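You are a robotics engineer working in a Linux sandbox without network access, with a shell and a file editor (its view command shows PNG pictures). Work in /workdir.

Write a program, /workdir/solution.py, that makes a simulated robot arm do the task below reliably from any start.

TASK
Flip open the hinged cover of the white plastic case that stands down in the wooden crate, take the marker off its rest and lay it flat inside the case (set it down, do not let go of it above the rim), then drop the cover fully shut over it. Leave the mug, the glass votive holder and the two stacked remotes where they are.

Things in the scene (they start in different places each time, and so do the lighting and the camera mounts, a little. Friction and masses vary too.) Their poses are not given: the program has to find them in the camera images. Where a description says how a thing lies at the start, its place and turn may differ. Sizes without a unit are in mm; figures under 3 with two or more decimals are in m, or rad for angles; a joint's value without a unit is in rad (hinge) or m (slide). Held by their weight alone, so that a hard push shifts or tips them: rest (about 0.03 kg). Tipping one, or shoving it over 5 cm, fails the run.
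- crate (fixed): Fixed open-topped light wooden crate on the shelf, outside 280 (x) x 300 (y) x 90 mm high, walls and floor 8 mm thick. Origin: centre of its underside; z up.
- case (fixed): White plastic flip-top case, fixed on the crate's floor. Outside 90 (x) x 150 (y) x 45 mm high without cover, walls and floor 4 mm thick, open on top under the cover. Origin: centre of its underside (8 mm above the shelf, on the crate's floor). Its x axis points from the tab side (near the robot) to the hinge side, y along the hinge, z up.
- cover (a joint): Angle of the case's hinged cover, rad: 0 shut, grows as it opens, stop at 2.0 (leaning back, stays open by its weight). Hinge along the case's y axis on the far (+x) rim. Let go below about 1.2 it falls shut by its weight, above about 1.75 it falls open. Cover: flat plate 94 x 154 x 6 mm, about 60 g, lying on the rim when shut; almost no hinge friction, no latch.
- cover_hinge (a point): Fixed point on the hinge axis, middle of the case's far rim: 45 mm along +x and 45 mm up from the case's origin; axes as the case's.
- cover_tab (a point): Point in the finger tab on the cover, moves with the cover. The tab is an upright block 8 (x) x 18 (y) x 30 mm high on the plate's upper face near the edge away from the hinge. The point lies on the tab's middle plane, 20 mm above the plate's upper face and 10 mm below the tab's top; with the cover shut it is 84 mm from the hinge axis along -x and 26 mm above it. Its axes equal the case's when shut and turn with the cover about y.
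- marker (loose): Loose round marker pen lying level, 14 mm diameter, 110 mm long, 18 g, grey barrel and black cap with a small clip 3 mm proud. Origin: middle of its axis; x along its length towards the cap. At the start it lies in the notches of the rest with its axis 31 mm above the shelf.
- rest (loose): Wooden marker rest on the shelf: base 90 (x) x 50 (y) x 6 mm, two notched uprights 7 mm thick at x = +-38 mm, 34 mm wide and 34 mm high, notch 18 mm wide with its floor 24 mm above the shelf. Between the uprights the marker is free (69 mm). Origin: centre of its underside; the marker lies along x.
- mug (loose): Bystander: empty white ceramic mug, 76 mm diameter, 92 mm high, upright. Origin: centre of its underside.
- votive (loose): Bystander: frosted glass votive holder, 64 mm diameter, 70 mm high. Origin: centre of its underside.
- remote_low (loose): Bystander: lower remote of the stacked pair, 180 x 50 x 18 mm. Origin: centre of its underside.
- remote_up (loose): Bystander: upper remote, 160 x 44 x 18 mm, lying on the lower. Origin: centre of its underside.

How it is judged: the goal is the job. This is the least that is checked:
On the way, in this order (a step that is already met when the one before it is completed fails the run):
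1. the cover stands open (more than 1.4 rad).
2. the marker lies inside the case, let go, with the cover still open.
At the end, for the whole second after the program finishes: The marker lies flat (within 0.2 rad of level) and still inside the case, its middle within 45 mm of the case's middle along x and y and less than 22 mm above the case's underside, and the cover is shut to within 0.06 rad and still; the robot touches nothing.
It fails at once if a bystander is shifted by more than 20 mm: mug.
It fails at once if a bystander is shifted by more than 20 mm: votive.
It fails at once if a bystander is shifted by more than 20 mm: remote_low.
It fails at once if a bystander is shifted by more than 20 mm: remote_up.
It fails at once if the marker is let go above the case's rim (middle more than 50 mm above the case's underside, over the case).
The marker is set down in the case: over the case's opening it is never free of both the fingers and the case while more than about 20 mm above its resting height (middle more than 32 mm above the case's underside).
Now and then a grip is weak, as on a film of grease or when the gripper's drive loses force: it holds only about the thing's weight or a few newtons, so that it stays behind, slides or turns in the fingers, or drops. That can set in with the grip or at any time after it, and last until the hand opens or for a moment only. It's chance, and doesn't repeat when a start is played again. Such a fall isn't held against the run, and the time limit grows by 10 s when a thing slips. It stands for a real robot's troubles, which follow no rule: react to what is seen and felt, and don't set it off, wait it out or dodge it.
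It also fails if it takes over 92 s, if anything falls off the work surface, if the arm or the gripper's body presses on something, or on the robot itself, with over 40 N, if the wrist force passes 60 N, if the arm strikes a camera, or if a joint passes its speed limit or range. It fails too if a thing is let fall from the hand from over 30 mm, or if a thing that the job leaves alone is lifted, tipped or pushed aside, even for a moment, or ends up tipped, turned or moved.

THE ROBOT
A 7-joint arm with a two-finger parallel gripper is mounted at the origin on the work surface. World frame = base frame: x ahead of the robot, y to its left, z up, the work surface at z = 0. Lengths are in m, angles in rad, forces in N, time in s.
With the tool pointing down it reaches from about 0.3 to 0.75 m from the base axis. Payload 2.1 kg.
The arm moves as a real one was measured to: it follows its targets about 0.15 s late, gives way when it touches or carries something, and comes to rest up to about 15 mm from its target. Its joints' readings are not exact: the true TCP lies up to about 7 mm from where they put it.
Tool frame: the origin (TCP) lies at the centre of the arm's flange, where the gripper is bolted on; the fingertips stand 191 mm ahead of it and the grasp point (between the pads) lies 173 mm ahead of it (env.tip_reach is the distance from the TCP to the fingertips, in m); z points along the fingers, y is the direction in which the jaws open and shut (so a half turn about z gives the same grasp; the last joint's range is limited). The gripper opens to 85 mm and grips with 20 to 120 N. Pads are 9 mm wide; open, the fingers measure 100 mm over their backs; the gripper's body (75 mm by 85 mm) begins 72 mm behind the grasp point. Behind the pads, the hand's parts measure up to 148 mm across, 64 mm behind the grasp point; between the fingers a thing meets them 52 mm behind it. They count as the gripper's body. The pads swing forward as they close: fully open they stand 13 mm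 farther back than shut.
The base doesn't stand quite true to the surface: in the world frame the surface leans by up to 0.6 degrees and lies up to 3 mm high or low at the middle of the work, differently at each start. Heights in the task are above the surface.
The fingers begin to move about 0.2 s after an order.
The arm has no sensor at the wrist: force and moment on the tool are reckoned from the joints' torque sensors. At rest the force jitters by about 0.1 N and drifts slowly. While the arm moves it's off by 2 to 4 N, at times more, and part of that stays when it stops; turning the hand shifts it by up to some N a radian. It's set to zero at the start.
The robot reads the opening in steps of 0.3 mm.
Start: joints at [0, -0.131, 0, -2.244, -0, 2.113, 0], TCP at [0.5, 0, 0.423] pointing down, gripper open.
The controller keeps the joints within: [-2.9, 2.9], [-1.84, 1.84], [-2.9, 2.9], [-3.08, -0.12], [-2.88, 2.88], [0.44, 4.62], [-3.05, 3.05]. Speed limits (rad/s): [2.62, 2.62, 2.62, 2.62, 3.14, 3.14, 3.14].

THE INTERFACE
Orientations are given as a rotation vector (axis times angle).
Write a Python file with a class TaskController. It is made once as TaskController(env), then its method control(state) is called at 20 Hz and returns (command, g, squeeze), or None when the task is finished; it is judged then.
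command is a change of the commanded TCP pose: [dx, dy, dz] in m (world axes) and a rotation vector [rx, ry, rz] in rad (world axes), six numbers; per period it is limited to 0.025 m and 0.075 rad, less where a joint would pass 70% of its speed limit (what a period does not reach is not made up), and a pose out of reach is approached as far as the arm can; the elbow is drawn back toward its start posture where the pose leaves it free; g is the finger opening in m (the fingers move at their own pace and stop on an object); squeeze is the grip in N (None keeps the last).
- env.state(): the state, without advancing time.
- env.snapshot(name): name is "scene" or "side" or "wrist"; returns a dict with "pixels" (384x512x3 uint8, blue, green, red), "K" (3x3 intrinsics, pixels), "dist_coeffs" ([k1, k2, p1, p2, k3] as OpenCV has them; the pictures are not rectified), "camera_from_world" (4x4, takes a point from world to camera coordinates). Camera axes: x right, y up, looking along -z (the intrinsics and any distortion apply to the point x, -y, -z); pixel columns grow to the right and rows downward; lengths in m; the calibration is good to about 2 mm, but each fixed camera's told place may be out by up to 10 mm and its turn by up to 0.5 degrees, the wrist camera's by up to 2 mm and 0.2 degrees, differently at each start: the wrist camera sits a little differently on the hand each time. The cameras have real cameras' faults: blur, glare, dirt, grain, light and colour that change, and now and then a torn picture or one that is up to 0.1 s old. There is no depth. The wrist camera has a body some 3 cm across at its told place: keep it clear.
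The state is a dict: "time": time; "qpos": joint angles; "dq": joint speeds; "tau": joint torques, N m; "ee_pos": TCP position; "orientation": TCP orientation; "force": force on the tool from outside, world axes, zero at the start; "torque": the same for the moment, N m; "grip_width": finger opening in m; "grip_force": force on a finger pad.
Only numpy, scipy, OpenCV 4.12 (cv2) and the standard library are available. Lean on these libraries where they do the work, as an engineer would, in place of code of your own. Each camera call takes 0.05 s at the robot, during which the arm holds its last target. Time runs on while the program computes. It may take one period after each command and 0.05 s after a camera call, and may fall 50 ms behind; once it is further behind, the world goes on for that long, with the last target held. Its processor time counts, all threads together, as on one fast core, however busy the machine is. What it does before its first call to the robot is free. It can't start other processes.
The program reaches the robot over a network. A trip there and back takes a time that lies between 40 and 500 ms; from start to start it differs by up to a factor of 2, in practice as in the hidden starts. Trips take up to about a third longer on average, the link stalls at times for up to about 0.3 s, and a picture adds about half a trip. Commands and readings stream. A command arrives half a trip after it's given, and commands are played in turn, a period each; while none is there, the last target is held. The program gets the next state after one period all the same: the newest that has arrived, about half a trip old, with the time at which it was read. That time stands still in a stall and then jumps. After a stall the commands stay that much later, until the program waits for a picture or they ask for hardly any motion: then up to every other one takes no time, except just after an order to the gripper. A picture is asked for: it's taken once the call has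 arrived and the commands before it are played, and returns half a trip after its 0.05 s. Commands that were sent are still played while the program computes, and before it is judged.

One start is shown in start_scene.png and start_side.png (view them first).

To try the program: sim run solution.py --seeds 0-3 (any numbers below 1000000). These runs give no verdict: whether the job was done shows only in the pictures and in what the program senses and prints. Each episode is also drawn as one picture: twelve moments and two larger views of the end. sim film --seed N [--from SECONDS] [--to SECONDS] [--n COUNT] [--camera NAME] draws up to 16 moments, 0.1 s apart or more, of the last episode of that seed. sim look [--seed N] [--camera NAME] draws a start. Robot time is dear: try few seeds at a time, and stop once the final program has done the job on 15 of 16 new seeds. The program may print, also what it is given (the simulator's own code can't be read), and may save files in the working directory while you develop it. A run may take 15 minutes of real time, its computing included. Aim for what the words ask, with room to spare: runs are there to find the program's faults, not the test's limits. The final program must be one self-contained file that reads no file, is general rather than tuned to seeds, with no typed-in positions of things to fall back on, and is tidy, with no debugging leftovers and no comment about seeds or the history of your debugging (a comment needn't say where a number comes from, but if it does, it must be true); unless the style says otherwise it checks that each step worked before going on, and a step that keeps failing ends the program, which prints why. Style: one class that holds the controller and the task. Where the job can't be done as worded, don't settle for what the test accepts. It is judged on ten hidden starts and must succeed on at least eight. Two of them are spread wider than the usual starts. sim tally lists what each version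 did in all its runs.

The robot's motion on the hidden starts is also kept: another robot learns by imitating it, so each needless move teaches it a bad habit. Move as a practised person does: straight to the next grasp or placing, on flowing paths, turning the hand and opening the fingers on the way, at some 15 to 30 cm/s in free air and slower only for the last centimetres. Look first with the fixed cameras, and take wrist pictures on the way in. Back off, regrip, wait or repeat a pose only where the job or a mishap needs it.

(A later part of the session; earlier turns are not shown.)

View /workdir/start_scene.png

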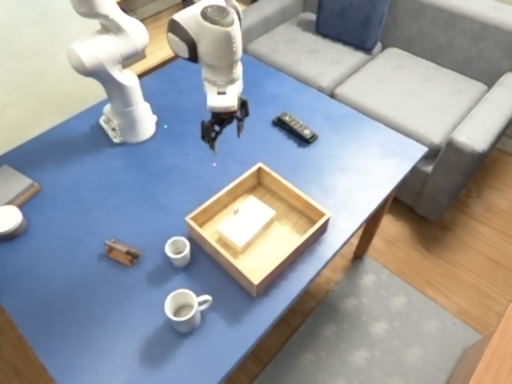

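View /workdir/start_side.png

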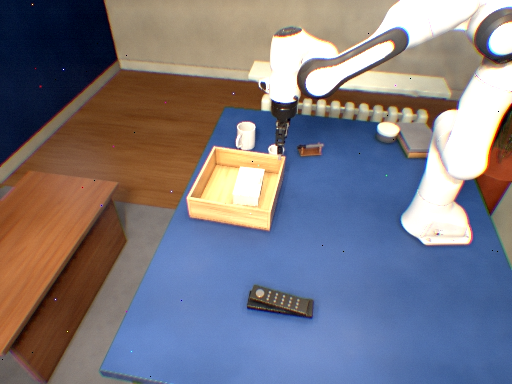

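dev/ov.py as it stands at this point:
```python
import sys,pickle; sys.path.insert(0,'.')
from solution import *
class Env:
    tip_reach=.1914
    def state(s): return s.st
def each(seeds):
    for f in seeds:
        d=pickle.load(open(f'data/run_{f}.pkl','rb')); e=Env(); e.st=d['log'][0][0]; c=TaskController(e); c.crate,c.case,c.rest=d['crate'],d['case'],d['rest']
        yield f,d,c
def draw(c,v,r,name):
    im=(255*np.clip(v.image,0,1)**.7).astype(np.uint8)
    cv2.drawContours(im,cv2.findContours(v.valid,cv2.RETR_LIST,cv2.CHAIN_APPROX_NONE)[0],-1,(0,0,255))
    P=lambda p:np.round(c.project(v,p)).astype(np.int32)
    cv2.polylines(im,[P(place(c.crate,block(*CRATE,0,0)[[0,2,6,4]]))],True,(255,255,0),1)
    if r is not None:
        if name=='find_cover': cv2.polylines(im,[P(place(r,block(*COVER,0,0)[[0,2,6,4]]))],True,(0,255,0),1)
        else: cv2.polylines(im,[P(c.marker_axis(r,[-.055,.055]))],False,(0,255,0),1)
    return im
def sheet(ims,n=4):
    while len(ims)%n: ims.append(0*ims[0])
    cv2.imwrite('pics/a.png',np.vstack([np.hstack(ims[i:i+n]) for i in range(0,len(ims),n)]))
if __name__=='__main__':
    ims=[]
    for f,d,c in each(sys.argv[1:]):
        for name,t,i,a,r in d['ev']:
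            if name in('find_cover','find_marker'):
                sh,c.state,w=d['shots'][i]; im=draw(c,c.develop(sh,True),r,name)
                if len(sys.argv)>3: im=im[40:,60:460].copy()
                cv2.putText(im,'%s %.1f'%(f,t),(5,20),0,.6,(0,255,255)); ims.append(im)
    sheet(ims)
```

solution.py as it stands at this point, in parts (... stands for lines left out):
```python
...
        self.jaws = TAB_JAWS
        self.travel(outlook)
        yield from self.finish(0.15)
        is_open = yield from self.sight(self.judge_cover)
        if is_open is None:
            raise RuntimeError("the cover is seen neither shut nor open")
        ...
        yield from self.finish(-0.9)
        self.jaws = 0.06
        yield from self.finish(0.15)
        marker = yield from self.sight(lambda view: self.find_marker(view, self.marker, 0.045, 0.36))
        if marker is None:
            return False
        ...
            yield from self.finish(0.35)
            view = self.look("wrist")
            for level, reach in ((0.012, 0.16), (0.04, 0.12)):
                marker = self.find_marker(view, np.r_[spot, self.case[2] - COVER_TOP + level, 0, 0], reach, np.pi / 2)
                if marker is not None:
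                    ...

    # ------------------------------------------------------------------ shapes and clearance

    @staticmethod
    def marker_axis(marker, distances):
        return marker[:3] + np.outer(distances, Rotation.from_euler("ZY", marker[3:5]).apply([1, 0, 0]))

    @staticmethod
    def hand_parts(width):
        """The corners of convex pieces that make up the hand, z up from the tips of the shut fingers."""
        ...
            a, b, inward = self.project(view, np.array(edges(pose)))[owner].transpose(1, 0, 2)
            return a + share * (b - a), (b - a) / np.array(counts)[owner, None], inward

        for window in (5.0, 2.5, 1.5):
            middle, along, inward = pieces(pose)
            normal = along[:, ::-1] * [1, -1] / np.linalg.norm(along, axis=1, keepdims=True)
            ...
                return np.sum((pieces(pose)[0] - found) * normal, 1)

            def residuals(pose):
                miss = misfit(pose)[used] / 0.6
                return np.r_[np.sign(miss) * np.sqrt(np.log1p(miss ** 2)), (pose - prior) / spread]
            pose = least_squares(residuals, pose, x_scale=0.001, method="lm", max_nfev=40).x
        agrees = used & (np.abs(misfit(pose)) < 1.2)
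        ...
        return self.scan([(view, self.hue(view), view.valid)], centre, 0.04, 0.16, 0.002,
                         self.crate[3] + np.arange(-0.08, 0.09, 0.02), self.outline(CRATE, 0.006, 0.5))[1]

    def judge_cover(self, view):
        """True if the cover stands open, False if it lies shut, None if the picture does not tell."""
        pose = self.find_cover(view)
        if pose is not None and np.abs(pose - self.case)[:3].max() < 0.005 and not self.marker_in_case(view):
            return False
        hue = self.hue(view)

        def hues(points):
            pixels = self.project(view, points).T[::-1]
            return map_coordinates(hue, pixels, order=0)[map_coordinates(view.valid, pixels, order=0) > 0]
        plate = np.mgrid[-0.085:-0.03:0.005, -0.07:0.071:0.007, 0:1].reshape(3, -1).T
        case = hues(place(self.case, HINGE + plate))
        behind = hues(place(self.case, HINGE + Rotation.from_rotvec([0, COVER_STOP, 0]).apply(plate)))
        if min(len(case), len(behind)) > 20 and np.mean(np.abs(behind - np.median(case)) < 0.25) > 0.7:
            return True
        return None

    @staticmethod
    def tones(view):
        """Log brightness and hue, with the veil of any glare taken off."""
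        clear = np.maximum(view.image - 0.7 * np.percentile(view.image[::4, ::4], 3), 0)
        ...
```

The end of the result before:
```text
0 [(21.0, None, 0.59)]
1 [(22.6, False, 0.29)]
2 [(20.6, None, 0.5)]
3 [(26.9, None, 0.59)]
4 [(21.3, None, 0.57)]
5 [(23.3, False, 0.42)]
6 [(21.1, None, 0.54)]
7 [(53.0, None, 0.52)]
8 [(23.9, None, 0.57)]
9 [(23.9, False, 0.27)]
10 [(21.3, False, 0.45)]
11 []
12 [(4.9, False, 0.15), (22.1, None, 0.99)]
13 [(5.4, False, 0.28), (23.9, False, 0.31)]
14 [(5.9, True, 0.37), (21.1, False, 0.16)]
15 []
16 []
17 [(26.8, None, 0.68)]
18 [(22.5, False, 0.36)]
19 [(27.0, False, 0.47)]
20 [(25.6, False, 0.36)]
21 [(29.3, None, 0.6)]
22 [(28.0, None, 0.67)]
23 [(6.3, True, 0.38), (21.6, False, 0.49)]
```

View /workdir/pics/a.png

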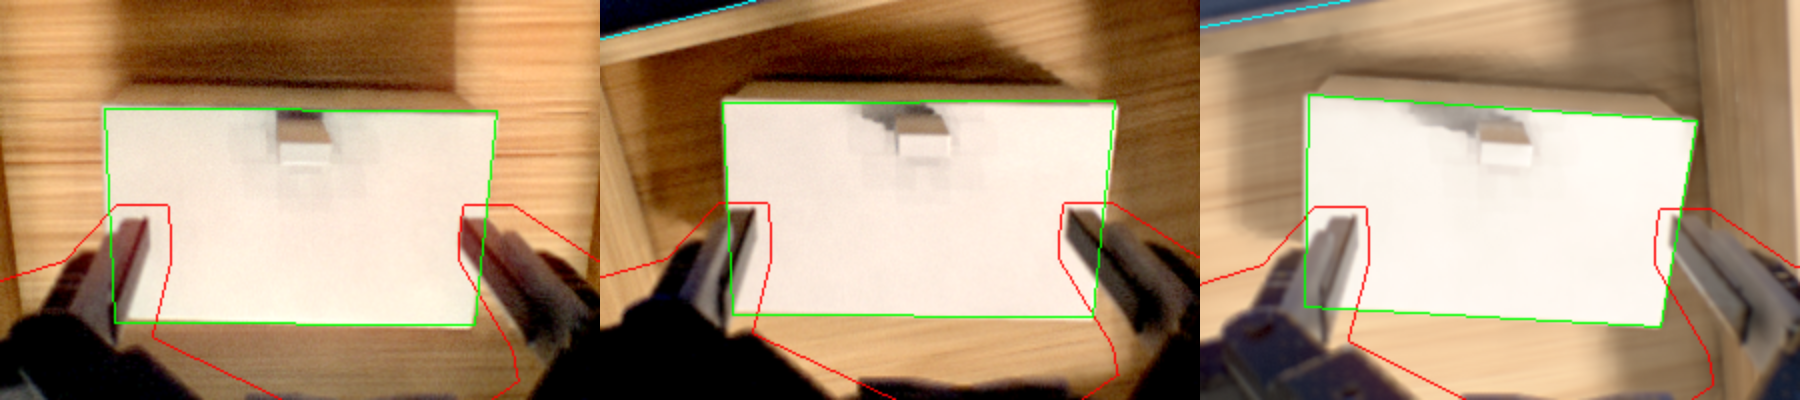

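```bash
cd /workdir; python3 - <<'E'
import sys; sys.path.insert(0,'dev')
from ov import *
np.set_printoptions(precision=3,suppress=True,linewidth=200)
ims=[]
for f,d,c in each(range(24)):
    out=[]
    for name,t,i,a,r in d['ev']:
        if name=='find_cover' and r is not None:
            sh,c.state,w=d['shots'][i]; v=c.develop(sh,True); W=c.whiteness(v); p=c.case
            # edge offsets in mm about the stored pose
            offs=[]
            for ax,sg in((0,-1),(0,1),(1,-1),(1,1)):
                u=np.arange(-.006,.0061,.0002); al=np.linspace(-.8,.8,30)*COVER[1-ax]; P=np.zeros((len(u),30,3)); P[...,ax]=sg*(COVER[ax]+u[:,None]); P[...,1-ax]=al
                px=c.project(v,place(r,P)).transpose(2,0,1)[::-1]; ok=map_coordinates(v.valid,px,order=0).all(0); pr=map_coordinates(W,px,order=1)[:,ok].mean(1)
                offs.append(u[np.argmin(gaussian_filter1d(pr,3,order=1))]*1e3)
            g=cv2.GaussianBlur(W,(0,0),1.5); G=np.hypot(cv2.Sobel(g,-1,1,0),cv2.Sobel(g,-1,0,1))/8/(g+.05)
            px=c.project(v,place(p,np.mgrid[0:.041:.001,-.07:.071:.001,0:1].reshape(3,-1).T)).T[::-1]; ok=map_coordinates(v.valid,px,order=0)>0
            out.append((round(t),np.round(offs,1).tolist(),round(float(np.percentile(map_coordinates(G,px,order=0)[ok],95)),3)))
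            if t<3 and f<12:
                im=(255*np.clip(v.image,0,1)**2).astype(np.uint8); q=c.project(v,place(r,block(.004,.009,.03,.03)[[0,2,6,4]]+[-.039,0,0])); o=(q.mean(0)-[30,30]).astype(int)
                im=cv2.resize(im[o[1]:o[1]+60,o[0]:o[0]+60],None,fx=5,fy=5,interpolation=cv2.INTER_CUBIC); cv2.polylines(im,[((q-o+.5)*5).astype(np.int32)],True,(0,255,0)); ims.append(im)
    print(f,out)
sheet(ims,6)
E
```

View /workdir/pics/a.png

```text
0 [(2, [0.2, 0.4, -0.0, -0.4], 0.005), (21, [-0.0, 0.2, 0.2, -0.2], 0.003)]
1 [(2, [-0.2, 0.2, 1.8, -0.0], 0.006), (23, [-0.0, -0.0, 0.4, 1.2], 0.005)]
2 [(2, [0.4, -0.2, 0.2, -0.2], 0.007), (21, [-0.0, -0.2, 0.2, -0.0], 0.005)]
3 [(2, [-0.0, 0.4, -0.0, -0.2], 0.002), (27, [-0.0, -0.0, 0.2, -0.2], 0.002)]
4 [(2, [0.4, 0.2, 0.2, -0.0], 0.002), (21, [-0.0, -0.0, 0.4, 0.2], 0.002)]
5 [(2, [-0.0, -0.0, 0.2, 1.4], 0.003), (23, [-0.0, -0.2, 0.4, 1.0], 0.004)]
6 [(2, [-0.2, -0.2, -0.0, -0.0], 0.007), (21, [-0.0, -0.2, 0.2, -0.0], 0.006)]
7 [(2, [-0.0, 0.2, -0.0, -0.0], 0.004), (53, [-0.0, -0.0, -0.0, -0.0], 0.004)]
8 [(2, [-0.0, -0.0, 0.2, 0.2], 0.005), (24, [-0.0, -0.2, 0.2, 0.2], 0.004)]
9 [(2, [-0.2, -0.4, 0.2, 0.2], 0.004), (24, [-0.2, -0.2, -0.0, 1.4], 0.003)]
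10 [(2, [-0.0, -0.2, 0.2, 0.2], 0.002), (21, [-0.2, -0.2, 0.2, 0.2], 0.002)]
11 [(2, [-0.0, -0.0, -0.0, -0.0], 0.003)]
12 [(2, [-0.0, -0.2, 0.2, 0.2], 0.011), (5, [-0.0, -0.2, -0.0, -0.0], 0.01), (22, [-0.0, -0.0, -0.0, 1.0], 0.153)]
13 [(2, [-0.2, -0.2, 1.4, 0.2], 0.002), (5, [-0.0, -0.0, -0.0, -0.0], 0.003), (24, [-0.0, -0.0, 0.2, -0.0], 0.003)]
14 [(2, [-0.2, -0.4, 0.2, 0.2], 0.004), (6, [-0.0, -5.0, -0.0, -0.0], 0.073), (21, [-0.2, -0.2, -0.0, -0.0], 0.003)]
15 [(2, [-0.0, -0.2, -0.0, 0.2], 0.001)]
16 [(2, [-0.0, -0.2, 0.2, 0.2], 0.009)]
17 [(2, [-0.0, -0.2, -0.0, -0.0], 0.01), (27, [-0.0, -0.2, -0.0, 0.2], 0.008)]
18 [(2, [-0.2, -0.2, 0.2, 0.4], 0.004), (22, [-0.2, -0.2, 0.2, 0.4], 0.004)]
19 [(2, [-0.0, -0.0, -0.0, -0.0], 0.01), (27, [-0.0, -0.0, -0.0, -0.0], 0.01)]
20 [(2, [-0.0, -0.0, -0.2, -0.0], 0.004), (26, [-0.0, -0.0, -0.0, -0.0], 0.004)]
21 [(2, [-0.0, -0.0, 0.2, 0.2], 0.031), (29, [-0.0, -0.0, -0.0, 0.2], 0.029)]
22 [(1, [-0.0, -0.0, -0.0, -0.0], 0.013), (28, [-0.0, -0.0, -0.0, -0.0], 0.01)]
23 [(2, [-0.0, -0.0, -0.0, -0.0], 0.014), (6, [0.2, 3.6, -0.0, -0.0], 0.067), (22, [-0.0, -0.2, -0.0, -0.0], 0.001)]
```

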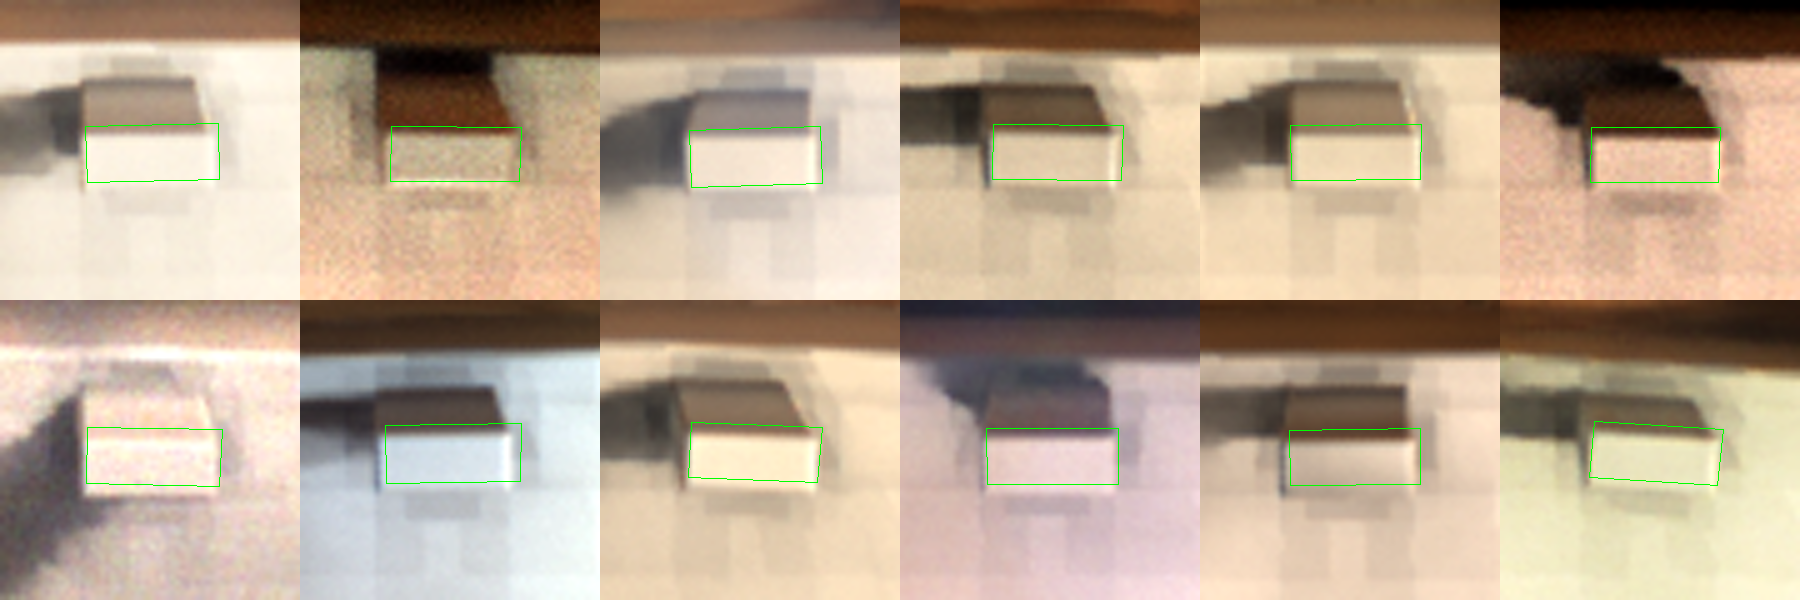

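```bash
cd /workdir; python3 - <<'E'
s=open('solution.py').read()
def rep(a,b):
    global s
    assert s.count(a)==1,a
    s=s.replace(a,b)
def sub(a,b,new):
    global s
    i=s.index(a); j=s.index(b,i); s=s[:i]+new+s[j:]
sub("    def judge_cover(","    @staticmethod\n    def tones",'''    def judge_cover(self, view):
        """True if the cover stands open, False if it lies shut, None if the picture does not tell."""
        def on_plate(feature, angle, near, far):
            plate = np.mgrid[-far:-near:0.001, -0.07:0.07:0.002, 0:1].reshape(3, -1).T
            pixels = self.project(view, place(self.case, HINGE + Rotation.from_rotvec([0, angle, 0]).apply(plate))).T[::-1]
            return map_coordinates(feature, pixels, order=0)[map_coordinates(view.valid, pixels, order=0) > 0]
        pose = self.find_cover(view)
        if pose is not None and np.abs(pose - self.case)[:3].max() < 0.005:
            white = cv2.GaussianBlur(self.whiteness(view), (0, 0), 1.5)
            texture = np.hypot(*np.gradient(white)) / (white + 0.05)
            if np.mean(on_plate(texture, 0.0, 0.004, 0.044) > 0.05) < 0.05:  # a bare plate, not the case's inside
                return False
        hue = self.hue(view)
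        case, behind = on_plate(hue, 0.0, 0.03, 0.085), on_plate(hue, COVER_STOP, 0.03, 0.085)
        if min(len(case), len(behind)) > 300 and np.mean(np.abs(behind - np.median(case)) < 0.25) > 0.7:
            return True
        return None

''')
rep("for window in (5.0, 2.5, 1.5):","for window, slack in ((5.0, 2.0), (2.5, 1.2), (1.5, 0.8)):  # pixels")
rep("miss = misfit(pose)[used] / 0.6\n","miss = misfit(pose)[used] / slack\n")
rep("np.sign(miss) * np.sqrt(np.log1p(miss ** 2))","np.sign(miss) * np.sqrt(np.log1p(miss ** 2)) * slack / 0.6")
open('solution.py','w').write(s)
E
python3 - <<'E'
import sys; sys.path.insert(0,'dev')
from ov import *
np.set_printoptions(precision=1,suppress=True,linewidth=200)
for f,d,c in each(range(24)):
    out=[]; first=True
    for name,t,i,a,r in d['ev']:
        sh,c.state,w=d['shots'][i]
        if name=='find_cover' and t<3: p=c.find_cover(c.develop(sh,True)); out.append(((p-r)[:3]*1e3,c.info)); c.case=p
        if name=='judge_cover': out.append((round(t,1),c.judge_cover(c.develop(sh,True))))
        if name=='find_marker' and first:
            first=False; rest=c.rest; c.rest=None; p=c.find_marker(c.develop(sh,True),r+[.01,.01,0,.1,0],.045,.36); c.rest=rest; out.append(((p-r)[:3]*1e3,c.info[1]))
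    print(f,str(out).replace('array',''))
E
cat solution.py
```

```text
0 [(([-0.2, -0.7,  0. ]), ([1. , 0.5, 0.8, 0.5])), (([-0.3, -0.2,  0.1]), ([0.9, 0.8, 1. , 1. ])), (21.0, False)]
1 [(([-0.1, -1.4,  0.8]), ([0.9, 0.5, 0.9, 0.5])), (([-0. ,  0.3,  0. ]), ([0.9, 0.9, 1. , 1. ])), (22.6, False)]
2 [(([-0.5, -0.3,  0. ]), ([1. , 1. , 0.8, 0.6])), (([-0.2,  0.1,  0. ]), ([0.8, 1. , 1. , 1. ])), (20.6, False)]
3 [(([-0. , -0.5, -0. ]), ([1. , 0.4, 0.9, 0.4])), (([-0.3,  0.1,  0.1]), ([0.9, 0.9, 1. , 1. ])), (26.9, False)]
4 [(([-0.4, -0.5,  0.1]), ([1. , 0.5, 0.9, 0.5])), (([-0.3, -0. ,  0.2]), ([1., 1., 1., 1.])), (21.3, False)]
5 [(([0. , 0.4, 0.4]), ([1. , 0.4, 0.9, 0.4])), (([ 0.1,  0.3, -0.3]), ([0.9, 1. , 1. , 1. ])), (23.3, False)]
6 [(([ 0., -0., -0.]), ([1. , 0.5, 0.9, 0.5])), (([-0. , -0.1,  0.3]), ([0.9, 1. , 1. , 1. ])), (21.1, False)]
7 [(([-0. , -0. ,  0.1]), ([1. , 0.6, 0.9, 0.6])), (([ 0.1, -0. , -0.1]), ([0.9, 0.9, 1. , 1. ])), (53.0, False)]
8 [(([ 0., -0., -0.]), ([1. , 0.4, 0.9, 0.4])), (([-0.1, -0. ,  0. ]), ([1. , 0.8, 1. , 1. ])), (23.9, False)]
9 [(([ 0., -0., -0.]), ([0.9, 1. , 0.7, 0.9])), (([ 0. , -0.1, -0.2]), ([1., 1., 1., 1.])), (23.9, False)]
10 [(([-0., -0.,  0.]), ([1. , 1. , 0.8, 0.6])), (([ 0.1, -0. , -0.3]), ([0.8, 0.8, 1. , 1. ])), (21.3, False)]
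11 [(([ 0. , -0. , -0.1]), ([1. , 0.5, 0.9, 0.6])), (([-0.1, -0.1,  0.2]), ([0.9, 1. , 1. , 1. ]))]
12 [(([-0. ,  0. ,  0.1]), ([0.9, 0.5, 0.9, 0.5])), (4.9, False), (([-0. ,  0. ,  0.2]), ([0.9, 1. , 1. , 1. ])), (22.1, None)]
13 [(([-0.4, -0.7,  0.4]), ([0.9, 0.4, 0.9, 0.5])), (5.4, False), (([-0. ,  0.1, -0. ]), ([1., 1., 1., 1.])), (23.9, False)]
14 [(([-0., -0., -0.]), ([1. , 1. , 0.7, 0.8])), (5.9, True), (([-0.1,  0. ,  0.1]), ([1., 1., 1., 1.])), (21.1, False)]
15 [(([ 0. ,  0.1, -0.1]), ([0.9, 0.6, 0.8, 0.5])), (([-0. ,  0.6,  0.8]), ([0.9, 1. , 1. , 1. ]))]
16 [(([-0.1,  0. ,  0.2]), ([0.8, 0.6, 0.8, 0.7])), (([ 0.1, -0.1,  0.1]), ([0.9, 1. , 1. , 1. ]))]
17 [(([ 0.,  0., -0.]), ([1. , 0.5, 0.9, 0.5])), (([ 0.,  0., -0.]), ([0.9, 0.9, 1. , 1. ])), (26.8, False)]
18 [(([-0. ,  0. ,  0.1]), ([0.8, 0.5, 0.9, 0.5])), (([-0.1, -0. , -0.1]), ([0.8, 1. , 1. , 1. ])), (22.5, False)]
19 [(([ 0., -0.,  0.]), ([1. , 0.6, 0.8, 0.7])), (([ 0.1, -0. , -0.3]), ([1., 1., 1., 1.])), (27.0, False)]
20 [(([-0., -0.,  0.]), ([1. , 0.5, 0.9, 0.5])), (([-0.1, -0.2, -0.1]), ([0.9, 0.9, 1. , 1. ])), (25.6, False)]
21 [(([-0. ,  0. ,  0.1]), ([1. , 0.5, 0.9, 0.4])), (([ 0.2,  0.1, -0.4]), ([0.8, 1. , 1. , 1. ])), (29.3, False)]
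22 [(([0., 0., 0.]), ([1. , 0.5, 0.9, 0.5])), (([-0.1,  0. ,  0.4]), ([0.9, 1. , 1. , 1. ])), (28.0, False)]
23 [(([-0.1, -0. ,  0.1]), ([1. , 0.4, 0.9, 0.5])), (6.3, True), (([ 0., -0.,  0.]), ([1., 1., 1., 1.])), (21.6, False)]
"""Open the case's cover, lay the marker in the case, and shut the cover again.

The fixed cameras give rough places; a wrist picture on the way in gives each grasp. The cover is
swung by its tab, pinched from the sides so that it pivots between the pads of an upright hand.

Poses of things are [x, y, z, yaw], the marker's with a pitch added. Poses of the hand are
[x, y, z, yaw, pitch, roll] of the point between the fingertips, with all angles zero when the hand
points straight down as at the start.
"""
from itertools import product
from types import SimpleNamespace

import cv2
import numpy as np
from scipy.ndimage import gaussian_filter1d, map_coordinates
from scipy.optimize import least_squares
from scipy.spatial.transform import Rotation

PERIOD = 0.05
DOWN = Rotation.from_rotvec([np.pi, 0, 0])
UP = np.array([0, 0, 1.0, 0, 0, 0])

# The things. Pairs are half sizes along x and y; heights are above the work surface.
CRATE, CRATE_TOP, CRATE_WALL = np.array([0.140, 0.150]), 0.090, 0.008
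CASE, CASE_TOP, CASE_FLOOR, CASE_WALL = np.array([0.045, 0.075]), 0.053, 0.012, 0.004
COVER, COVER_TOP, COVER_STOP = np.array([0.047, 0.077]), 0.059, 2.0
HINGE = np.array([0.045, 0, CASE_TOP - COVER_TOP])    # from the middle of the shut cover's top
TAB, TAB_WIDTH = np.array([-0.084, 0, 0.026]), 0.018  # from the hinge
MARKER_HALF, MARKER_RADIUS, MARKER_ON_REST = 0.055, 0.007, 0.031

# The arm: link length, offset and twist per joint, and faults measured in trial moves.
LINKS = np.array([[0, 0, 0, 0.0825, -0.0825, 0, 0.088], [0.333, 0, 0.316, 0, 0.384, 0, 0],
                  np.array([0, -1, 1, 1, -1, 1, 1]) * np.pi / 2]).T
JOINT_DRAG = np.array([0.0007, 0.0012, 0.0, 0.0017, 0.007, 0.0057, 0.0135])  # rad lost to friction
JOINT_LAG = np.array([-0.06, 0.01, -0.04, 0.0, 0.07, 0.05, -0.015])          # s behind the others
WRIST_LEAN = np.array([0.0245, 0.015, -0.02])  # true turn of the hand against its reading, x radial
CAMERA_SETBACK = 0.0034                      # the wrist camera sees things this much too far down

# One finger's outline: height above the tip, inner and outer side beyond the pad's face, half depth.
FINGER = np.array([[0.000, 0.000, 0.008, 0.005],
                   [0.036, 0.000, 0.012, 0.008],
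                   [0.052, -0.004, 0.022, 0.012],
                   [0.072, -0.008, 0.034, 0.015]])

SPEED, TURN_RATE = 0.30, 1.35           # peak values in free air
TAB_DEPTH, MARKER_DEPTH = 0.010, 0.008  # how far the tips reach past the point they grip
WIDE_JAWS, TAB_JAWS, CASE_JAWS = 0.085, 0.040, 0.026
OPEN_ANGLE, DROP_ANGLE = 1.93, 0.16     # where the cover is let go
OVER_WALLS, OVER_COVER = 0.125, 0.165   # heights of the tips that clear the crate, the open cover
TRIES = 4


def turn(yaw):
    c, s = np.cos(yaw), np.sin(yaw)
    return np.array([[c, -s, 0], [s, c, 0], [0, 0, 1]])


def place(pose, points):
    """Points given in a thing's frame, in the world."""
    return np.asarray(points, float) @ turn(pose[3]).T + pose[:3]


def block(hx, hy, z0, z1):
    return np.array([[x, y, z] for x in (-hx, hx) for y in (-hy, hy) for z in (z0, z1)])


def nearest_half_turn(yaw, to):
    return to + (yaw - to + np.pi / 2) % np.pi - np.pi / 2


def attitude(hand):
    return Rotation.from_euler("ZYX", hand[3:])


def ease(u):
    """Progress of a move: speeds up smoothly, cruises, slows down; peak rate 1.5."""
    u = min(max(u, 0.0), 1.0)
    if u > 0.5:
        return 1 - ease(1 - u)
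    return 0.75 * (u - np.sin(3 * np.pi * u) / (3 * np.pi)) if u < 1 / 3 else 1.5 * u - 0.25


class TaskController:
    def __init__(self, env):
        cv2.setNumThreads(1)
        self.env = env
        self.state = env.state()
        self.clock = self.state["time"]
        self.plan = self.hand()       # where the hand should be now
        self.goal = self.plan.copy()  # where it will be once the running moves are over
        self.moves = []
        self.bias = np.zeros(6)       # added to the plan to cancel the arm's standing error
        self.free = True              # the bias is learnt only while the hand touches nothing
        self.rates = np.zeros(7)      # the joint speeds that the plan asks for
        self.drag = np.zeros(7)       # which way each joint last moved, from -1 to 1
        self.aims = [(self.clock - 1, self.plan.copy())]
        self.target = self.plan.copy()
        self.jaws, self.squeeze = WIDE_JAWS, 20.0
        self.crate = self.case = self.marker = self.rest = self.view = None
        self.overhang = 0.0           # of the gripped marker's middle, along the hand's x
        self.steps = self.task()

    def control(self, state):
        self.state = state
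        self.clock = max(self.clock + PERIOD, state["time"])
        try:
            next(self.steps)
        except StopIteration:
            return None
        except RuntimeError as why:
            print(f"Stopped: {why}.")
            return None
        return self.next_command(), self.jaws, self.squeeze

    # ------------------------------------------------------------------ the task

    def task(self):
        if not any(self.survey() for _ in range(3)):
            raise RuntimeError("the crate, the case and the rest are not all to be seen")
        yield from self.open_cover()
        yield from self.stow_marker()
        yield from self.shut_cover()
        print("Done: the marker lies in the shut case.")

    def open_cover(self):
        self.shift(self.over_tab() - self.goal)
        yield from self.finish(0.15)
        self.case = yield from self.sight(self.find_cover)
        if self.case is None:
            raise RuntimeError("the cover is not to be seen from the wrist")
        self.crate = self.find_crate(self.view)
        for _ in range(TRIES):
            if (yield from self.swing_cover(0.0, OPEN_ANGLE)):
                return
            print("The tab slipped while the cover was being opened.")
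            if (yield from self.cover_is_open(self.over_hinge())):
                return
        raise RuntimeError("the cover could not be opened")

    def stow_marker(self):
        for _ in range(TRIES + 1):
            laid = False
            if not (yield from self.sight_marker()):
                print("The marker is not where it was expected.")
            elif self.lies_in_case(self.marker):
                return
            elif not ((yield from self.pick_marker()) and (yield from self.lay_marker())):
                print("The marker slipped from the fingers.")
            else:
                laid = True
                yield from self.reach_for_tab(COVER_STOP)  # from there the camera looks into the case
                if (yield from self.sight(lambda view: self.marker_in_case(view) or None)):
                    return
                print("The marker is not seen in the case.")
            if (yield from self.search_marker(laid)):
                return
        raise RuntimeError("the marker could not be laid in the case")

    def shut_cover(self):
        for _ in range(TRIES):
            held = yield from self.swing_cover(COVER_STOP, DROP_ANGLE)
            if not held:
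                print("The tab slipped while the cover was being shut.")
            if not (yield from self.cover_is_open(self.over_tab() if held else self.over_hinge())):
                return
        raise RuntimeError("the cover could not be shut")

    def tab_pose(self, angle):
        """The hand's pose that pinches the tab's sides at an angle of the cover."""
        point = place(self.case, HINGE + Rotation.from_rotvec([0, angle, 0]).apply(TAB))
        lean = -np.clip((np.hypot(*point[:2]) - 0.71) * 4, 0, 0.25)  # gains reach far from the base
        return np.r_[point - [0, 0, TAB_DEPTH], self.case[3], lean, 0]

    def over_tab(self):
        return np.r_[place(self.case, [-0.025, 0, 0.07]), self.case[3], 0, 0]

    def over_hinge(self):
        return np.r_[place(self.case, [0.04, 0, OVER_COVER - COVER_TOP]), self.case[3], 0, 0]

    def reach_for_tab(self, angle):
        self.travel(self.tab_pose(angle), OVER_COVER if angle > 0 else 0.0, fall_speed=0.15)
        yield from self.finish(-1.0)
        self.jaws = TAB_JAWS
        yield from self.finish(0.0, self.unloaded())

    def swing_cover(self, start, end):
        """Take the tab at one angle of the cover and let it go at another. True if it held all the way."""
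        grasp = self.tab_pose(start)
        if not np.allclose(self.goal, grasp):
            yield from self.reach_for_tab(start)
        held = (yield from self.arrive()) and (yield from self.grip(TAB_WIDTH, 20.0))
        if held:
            self.follow(lambda s: self.tab_pose(start + s * (end - start)) - grasp, 1.6)
            held = yield from self.finish(0.1, lambda: self.holds(TAB_WIDTH))
        if held:
            held = yield from self.release(TAB_JAWS, TAB_WIDTH)
        self.free = True
        return held

    def cover_is_open(self, outlook):
        """Rise to the outlook and see whether the cover stands open (True) or lies shut (False)."""
        self.jaws = TAB_JAWS
        self.travel(outlook)
        yield from self.finish(0.15)
        is_open = yield from self.sight(self.judge_cover)
        if is_open is None:
            raise RuntimeError("the cover is seen neither shut nor open")
        return is_open

    def sight_marker(self):
        """Go over the marker and find its pose from close by. False if it is not there."""
        spot = self.marker[:2]
        yaw = nearest_half_turn(self.marker[3], np.clip(self.goal[3], -0.6, 0.6))  # within the last joint's range
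        by_cover = np.linalg.norm(spot - place(self.case, HINGE)[:2]) < 0.17
        self.travel(np.r_[spot + 0.012 * turn(yaw)[:2, 0], OVER_COVER if by_cover else 0.105, yaw, 0, 0], OVER_COVER)
        yield from self.finish(-0.9)
        self.jaws = 0.06
        yield from self.finish(0.15)
        marker = yield from self.sight(lambda view: self.find_marker(view, self.marker, 0.045, 0.36))
        if marker is None:
            return False
        self.marker = marker
        return True

    def pick_marker(self):
        stray = self.rest is not None
        if not stray:
            self.rest = self.marker[:4] - [0, 0, MARKER_ON_REST, 0]
        grasp, self.jaws, self.overhang = self.plan_grasp(self.marker)
        speed = 0.1 if stray else 0.15
        if self.gap(grasp[:3], floors=True) < 0.005:
            there = yield from self.touch_down(grasp, 0.0, speed)
        else:
            self.travel(grasp, fall_speed=speed)
            there = yield from self.arrive()
        held = there and (yield from self.grip(2 * MARKER_RADIUS, 30.0))
        self.free = True
        return held

    def lay_marker(self):
        """Carry the marker over, set it on the case's floor and let go. False if it is lost on the way."""
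        def held():
            return self.holds(2 * MARKER_RADIUS)
        yaw = nearest_half_turn(self.case[3] + np.pi / 2, self.goal[3])
        middle = place(self.case, [0, 0, CASE_FLOOR - COVER_TOP])
        past_cover = ((self.goal[:3] - middle) @ turn(self.case[3]))[0] > 0.02
        down = yield from self.touch_down(np.r_[middle - turn(yaw)[:, 0] * self.overhang, yaw, 0, 0],
                                          OVER_COVER if past_cover else OVER_WALLS, 0.2, held)
        if not held():
            self.free = True
            return False
        if not down:
            raise RuntimeError("something keeps the marker from the case's floor")
        yield from self.release(CASE_JAWS, 2 * MARKER_RADIUS)
        return True

    def search_marker(self, laid):
        """Look for a stray marker from above, first where the hand is. True if it lies in the case."""
        here, case = self.hand()[:2], self.case[:2]
        rest = (self.marker if self.rest is None else self.rest)[:2]
        outlooks = [(here, 0.18), (here + 0.6 * (rest - here), 0.24), (case, 0.20), (rest, 0.28)]
        for spot, height in [(case, 0.18)] if laid else outlooks:
            self.travel(np.r_[spot + 0.03 * turn(self.goal[3])[:2, 0], height, self.goal[3], 0, 0])
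            yield from self.finish(-0.4)
            self.jaws = WIDE_JAWS
            yield from self.finish(0.35)
            view = self.look("wrist")
            for level, reach in ((0.012, 0.16), (0.04, 0.12)):
< truncated lines 293-632 >
...  sides = [((hx - band, hx, -hy, hy), (hx, hx + band, -hy, hy)),
                 ((-hx, band - hx, -hy, hy), (-hx - band, -hx, -hy, hy)),
                 ((-hx, hx, hy - band, hy), (-hx, hx, hy, hy + band)),
                 ((-hx, hx, -hy, band - hy), (-hx, hx, -hy - band, -hy))]

        def step(box, inner, outer):
            (a, seen_a), (b, seen_b) = box(*inner), box(*outer)
            return np.tanh((a - b)[0] / contrast) * np.minimum(1, 3 * np.minimum(seen_a, seen_b))
        return lambda *boxes: np.mean([fuse([step(box, *side) for box in boxes], 0) for side in sides], 0)

    @staticmethod
    def hue(view):
        image = cv2.GaussianBlur(view.image, (0, 0), 1)
        return np.log((image[..., 2] + 0.05) / (image[..., 0] + 0.05))

    def warmth(self, view):
        """0 for the blue work surface, 1 for wood, whatever the colour of the light."""
        hue = self.hue(view)
        workspace = np.mgrid[0.25:0.75:0.02, -0.45:0.45:0.02, 0:1].reshape(3, -1).T
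        seen = map_coordinates(hue, self.project(view, workspace).T[::-1], order=0, cval=np.nan)
        low, high = np.nanpercentile(seen, [35, 93])
        return np.clip((hue - low) / (high - low), 0, 1)

    @staticmethod
    def whiteness(view):
        return np.minimum(view.image[..., 0], view.image[..., 2])

    def survey(self):
        """Find the crate, the case and the marker's rest roughly with the fixed cameras; True if all are plain."""
        views = [self.look("scene"), self.look("side")]
        wood = [(view, self.warmth(view), view.valid) for view in views]
        _, crate = self.scan(wood, np.array([0.55, 0, CRATE_TOP]), 0.4, 0.18, 0.01, np.arange(-0.75, 0.8, 0.125),
                             self.outline(CRATE, 0.03, fuse=np.max))
        crate_score, crate = self.scan(wood, crate[:3], 0.03, 0.17, 0.004, crate[3] + np.arange(-0.09, 0.1, 0.03),
                                       self.outline(CRATE, 0.012, fuse=np.max))
        inside, around = [], []
        for view, warm, valid in wood:
            outside = np.ones_like(valid)
            self.hide(outside, view, place(crate, block(*CRATE, 0, 0)))
            white = self.whiteness(view)
            low, high = np.percentile(white[outside == 0], [30, 97])
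            inside.append((view, np.clip((white - low) / (high - low + 1e-6), 0, 1), 1 - outside))
            self.hide(outside, view, place(crate, block(*(CRATE + 0.012), -CRATE_TOP, 0.005)))
            around.append((view, warm, valid * outside))
        case_score, case = self.scan(inside, np.r_[crate[:2], COVER_TOP], 0.09, 0.1, 0.004, np.arange(-1, 1.01, 0.08),
                                     self.outline(COVER, 0.016, fuse=np.max))

        def island(box):
            middle, seen = box(-0.045, 0.045, -0.025, 0.025)
            ring = [box(*r)[0] for r in ((0.055, 0.08, -0.05, 0.05), (-0.08, -0.055, -0.05, 0.05),
                                         (-0.06, 0.06, 0.035, 0.06), (-0.06, 0.06, -0.06, -0.035))]
            return np.maximum(0, middle - (np.mean(ring, 0) + np.max(ring, 0)) / 2)[0] * seen
        _, rest = self.scan(around, np.array([0.5, 0, 0.012]), 0.5, 0.085, 0.01, np.arange(-1.5, 1.6, 0.52),
                            lambda scene, side: island(scene) + 0.5 * island(side))
        for layer in around:
            rest_score, rest = self.scan([layer], rest[:3], 0.03, 0.085, 0.003, np.arange(-1.57, 1.57, 0.1), island)
            if rest_score > 0.25:
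                break
        self.info = crate_score, case_score, rest_score
        self.crate, self.case, self.marker = crate, case, np.r_[rest[:2], MARKER_ON_REST, rest[3], 0]
        return crate_score > 0.15 and case_score > 0.3 and rest_score > 0.25

    def fit_edges(self, view, feature, pose, edges, spread):
        """Refine a pose on a thing's edges; gives the pose and, per edge, the share of it that agrees.

        edges(pose) lists (start, end, inward point) in the world. A one-channel feature is taken
        to be higher inside the thing. spread is the standard deviation of the given pose.
        """
        feature, prior = np.atleast_3d(feature), pose
        counts = [max(1, round(np.linalg.norm(np.diff(self.project(view, np.array(e[:2])), axis=0)) / 12))
                  for e in edges(pose)]
        owner = np.repeat(np.arange(len(counts)), counts)
        share = np.concatenate([(np.arange(n) + 0.5) / n for n in counts])[:, None]

        def pieces(pose):
            a, b, inward = self.project(view, np.array(edges(pose)))[owner].transpose(1, 0, 2)
            return a + share * (b - a), (b - a) / np.array(counts)[owner, None], inward

        for window, slack in ((5.0, 2.0), (2.5, 1.2), (1.5, 0.8)):  # pixels
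            middle, along, inward = pieces(pose)
            normal = along[:, ::-1] * [1, -1] / np.linalg.norm(along, axis=1, keepdims=True)
            normal *= np.sign(np.sum((inward - middle) * normal, 1, keepdims=True))
            offsets = np.arange(-8, 8.01, 0.25)
            grid = (middle[:, None, None] + offsets[:, None, None] * normal[:, None, None]
                    + np.linspace(-0.45, 0.45, 9)[:, None] * along[:, None, None]).astype(np.float32)
            flat = grid.reshape(len(middle), -1, 2)
            profile = cv2.remap(feature, flat, None, cv2.INTER_LINEAR).reshape(*grid.shape[:3], -1).mean(2)
            seen = cv2.remap(view.valid, flat, None, cv2.INTER_NEAREST).reshape(grid.shape[:3])[:, 24:41].all((1, 2))
            slope = 4 * gaussian_filter1d(profile, 3, axis=1, order=1)
            slope = slope[..., 0] if feature.shape[2] == 1 else np.linalg.norm(slope, axis=2)
            peaks = (slope >= np.roll(slope, 1, 1)) & (slope > np.roll(slope, -1, 1))
            merit = slope * peaks * np.exp(-0.5 * (offsets / window) ** 2)
            found = middle + offsets[merit.argmax(1), None] * normal
            used = seen & (merit.max(1) > 0.008)

            def misfit(pose):
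                return np.sum((pieces(pose)[0] - found) * normal, 1)

            def residuals(pose):
                miss = misfit(pose)[used] / slack
                return np.r_[np.sign(miss) * np.sqrt(np.log1p(miss ** 2)) * slack / 0.6, (pose - prior) / spread]
            pose = least_squares(residuals, pose, x_scale=0.001, method="lm", max_nfev=40).x
        agrees = used & (np.abs(misfit(pose)) < 1.2)
        return pose, np.bincount(owner, agrees) / counts

    def find_cover(self, view):
        """The pose of the middle of the shut cover's top from a wrist picture, or None."""
        white = self.whiteness(view)
        _, pose = self.scan([(view, white, view.valid)], self.case[:3], 0.044, 0.09, 0.002,
                            self.case[3] + np.arange(-0.16, 0.17, 0.04), self.outline(COVER, 0.006, 0.25))
        corners = block(*COVER, 0, 0)[[0, 2, 6, 4]]
        sides = np.array([[0.96 * a + 0.04 * b, 0.04 * a + 0.96 * b, [0, 0, 0]]
                          for a, b in zip(corners, np.roll(corners, -1, 0))])
        pose, agree = self.fit_edges(view, white, pose, lambda pose: place(pose, sides), [0.01, 0.01, 0.005, 0.1])
        self.info = agree
        return pose if agree.mean() > 0.4 and np.sort(agree)[1] > 0.25 else None

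    def find_crate(self, view):
        """The crate's pose made finer with a wrist picture taken over it."""
        centre = np.r_[self.crate[:2], self.case[2] - COVER_TOP + CRATE_TOP]
        return self.scan([(view, self.hue(view), view.valid)], centre, 0.04, 0.16, 0.002,
                         self.crate[3] + np.arange(-0.08, 0.09, 0.02), self.outline(CRATE, 0.006, 0.5))[1]

    def judge_cover(self, view):
        """True if the cover stands open, False if it lies shut, None if the picture does not tell."""
        def on_plate(feature, angle, near, far):
            plate = np.mgrid[-far:-near:0.001, -0.07:0.07:0.002, 0:1].reshape(3, -1).T
            pixels = self.project(view, place(self.case, HINGE + Rotation.from_rotvec([0, angle, 0]).apply(plate))).T[::-1]
            return map_coordinates(feature, pixels, order=0)[map_coordinates(view.valid, pixels, order=0) > 0]
        pose = self.find_cover(view)
        if pose is not None and np.abs(pose - self.case)[:3].max() < 0.005:
            white = cv2.GaussianBlur(self.whiteness(view), (0, 0), 1.5)
            texture = np.hypot(*np.gradient(white)) / (white + 0.05)
            if np.mean(on_plate(texture, 0.0, 0.004, 0.044) > 0.05) < 0.05:  # a bare plate, not the case's inside
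                return False
        hue = self.hue(view)
        case, behind = on_plate(hue, 0.0, 0.03, 0.085), on_plate(hue, COVER_STOP, 0.03, 0.085)
        if min(len(case), len(behind)) > 300 and np.mean(np.abs(behind - np.median(case)) < 0.25) > 0.7:
            return True
        return None

    @staticmethod
    def tones(view):
        """Log brightness and hue, with the veil of any glare taken off."""
        clear = np.maximum(view.image - 0.7 * np.percentile(view.image[::4, ::4], 3), 0)
        blue, green, red = np.log(clear + 0.04).transpose(2, 0, 1)
        return np.dstack([(blue + green + red) / 3, red - blue])

    @staticmethod
    def marker_on_colour(box):
        """Score of a dark cap and an even grey barrel against a coloured or brighter ground."""
        doubt, seen, parts = 0, 1, []
        for x0, x1, beyond in ((0.024, 0.052, [0.058]), (-0.006, 0.018, []), (-0.030, -0.006, []), (-0.052, -0.030, [-0.064])):
            (left, left_seen), (right, right_seen) = box(x0, x1, 0, 0.006), box(x0, x1, -0.006, 0)
            part = (left + right) / 2
            ground = [box(x0, x1, 0.008, 0.014)[0], box(x0, x1, -0.014, -0.008)[0]]
            for other in ground + [box(x, x + 0.006, -0.004, 0.004)[0] for x in beyond]:
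                brighter, tint = other - part
                doubt += 0.35 * np.exp(-np.abs(tint) / 0.25 - np.maximum(brighter, 0) / 0.6)
            doubt += 0.4 * np.abs(left[1] - right[1]) + 0.5 * np.maximum(np.abs(part[1]) - 0.15, 0)
            doubt += 0.1 * np.abs(ground[0][1] - ground[1][1])
            seen = np.minimum(seen, (left_seen + right_seen) / 2 + 0.1)
            parts.append(part)
        cap, neck, middle, tail = parts
        doubt += np.exp(np.minimum((cap[0] - neck[0]) / 0.3, 1)) + 0.3 * np.maximum(cap[0] - tail[0], 0)
        for part in (neck, tail):
            doubt += 0.25 * np.abs(part[0] - middle[0]) + np.abs(part[1] - middle[1])
        return np.exp(-doubt / 2) * seen

    @staticmethod
    def marker_on_white(box):
        """Score of a dark cap on a dim streak: in the case the barrel merges with its own shadow."""
        def darker(x0, x1, near, far):
            (inside, _), _ = box(x0, x1, -0.004, 0.004)
            return np.minimum(box(x0, x1, near, far)[0][0], box(x0, x1, -far, -near)[0][0]) - inside
        (cap, _), seen = box(0.024, 0.052, -0.004, 0.004)
        (neck, _), neck_seen = box(0.004, 0.018, -0.004, 0.004)
        cues = [neck - cap, darker(0.024, 0.052, 0.008, 0.018), darker(-0.045, 0.018, 0.012, 0.020) + 0.1]
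        return np.cbrt(np.prod(np.tanh(np.maximum(cues, 0) / 0.3), 0)) * np.minimum(seen, neck_seen)

    def marker_in_case(self, view):
        """Whether the marker is seen on the case's floor. It must be plainer by the walls, where shadows mimic it."""
        outside = np.ones_like(view.valid)
        self.hide(outside, view, place(self.case, block(*CASE, CASE_TOP - COVER_TOP, CASE_TOP - COVER_TOP)))
        middle = place(self.case, [0, 0, CASE_FLOOR + MARKER_RADIUS - COVER_TOP])

        def weighted(box):
            scores = self.marker_on_white(box)
            offset = 0.002 * np.abs(np.arange(len(scores)) - len(scores) // 2)
            return scores * np.outer(np.where(offset < 0.021, 1, 0.57), offset < 0.017)
        score, pose = self.scan([(view, self.tones(view), view.valid * (1 - outside))], middle, 0.033, 0.06, 0.002,
                                self.both_ways(self.case[3] + np.pi / 2, 0.36), weighted)
        self.info = score, ((pose[:3] - middle) @ turn(self.case[3]))[:2], pose[3] - self.case[3]
        return bool(score > 0.5)

    @staticmethod
    def both_ways(yaw, turning):
        return yaw + np.add.outer([0, np.pi], np.arange(-turning, turning + 0.01, 0.12)).ravel()

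    def find_marker(self, view, guess, reach, turning):
        """The marker's pose, within reach and turning of the guess, from a wrist picture; or None."""
        on_rest = self.rest is None
        if on_rest:
            guess = np.r_[guess[:2], self.case[2] - COVER_TOP + MARKER_ON_REST, guess[3], 0]
        rays = self.marker_axis(guess, [-MARKER_HALF, MARKER_HALF]) - view.eye
        rays /= -rays[:, 2:]
        lookalike = view.eye + rays.mean(0) * 2 * MARKER_HALF / np.linalg.norm(rays[1] - rays[0])  # were it level
        score, pose = self.scan([(view, self.tones(view), view.valid)], lookalike, reach, 0.066, 0.002,
                                self.both_ways(guess[3], turning), self.marker_on_colour)

        def edges(pose):
            eye = (view.eye - pose[:3]) @ turn(pose[3])
            up = eye * [0, MARKER_RADIUS, MARKER_RADIUS] / np.hypot(*eye[1:])
            axis = np.array([MARKER_HALF, 0, 0])
            side = np.cross(up, [1, 0, 0])
            lines = [[s * side - 0.9 * axis, s * side + 0.9 * axis] for s in (-1, 1)]
            for end in (-axis, axis):
                rim = end + up * (-0.95 if eye[0] / end[0] > 1 else 0.95)  # the end's outermost point
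                lines += [[rim - 0.4 * side, rim + 0.4 * side]] * 3
            return place(pose, [line + [np.zeros(3)] for line in lines])
        pose, agree = self.fit_edges(view, np.sqrt(view.image), pose, edges, [0.003, 0.003, 0.004 if on_rest else 0.012, 0.06])
        self.info = score, agree[[0, 1, 2, 5]], pose[2] - lookalike[2]
        least_score, least_edge = (0.38, 0.5) if on_rest else (0.47, 0.3)
        if score < least_score or agree[:2].min() < least_edge:
            return None
        return np.r_[pose, 0] if on_rest else self.resting_pose(view, pose)

    def resting_pose(self, view, pose):
        """Of all poses that look like the given level one, the one best propped up on both halves."""
        rays = place(pose, [[-MARKER_HALF, 0, 0], [MARKER_HALF, 0, 0]]) - view.eye
        levels = np.mgrid[-0.005:0.12:0.0015, -0.005:0.12:0.0015].reshape(2, -1).T
        ends = view.eye + rays * ((levels - view.eye[2]) / rays[:, 2])[..., None]
        misfit = np.abs(np.linalg.norm(ends[:, 1] - ends[:, 0], axis=1) - 2 * MARKER_HALF)
        ends, misfit = ends[misfit < 0.008], misfit[misfit < 0.008]
        if not len(ends):
            return None
        gaps = self.gap(np.linspace(ends[:, 0], ends[:, 1], 22), floors=True) - MARKER_RADIUS
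        slope = np.abs(ends[:, 1, 2] - ends[:, 0, 2])
        cost = np.abs(gaps[:11].min(0)) + np.abs(gaps[11:].min(0)) + misfit + 0.1 * slope
        tail, cap = ends[np.argmin(cost)]
        x, y, z = cap - tail
        return np.r_[(tail + cap) / 2, np.arctan2(y, x), -np.arctan2(z, np.hypot(x, y))]
```

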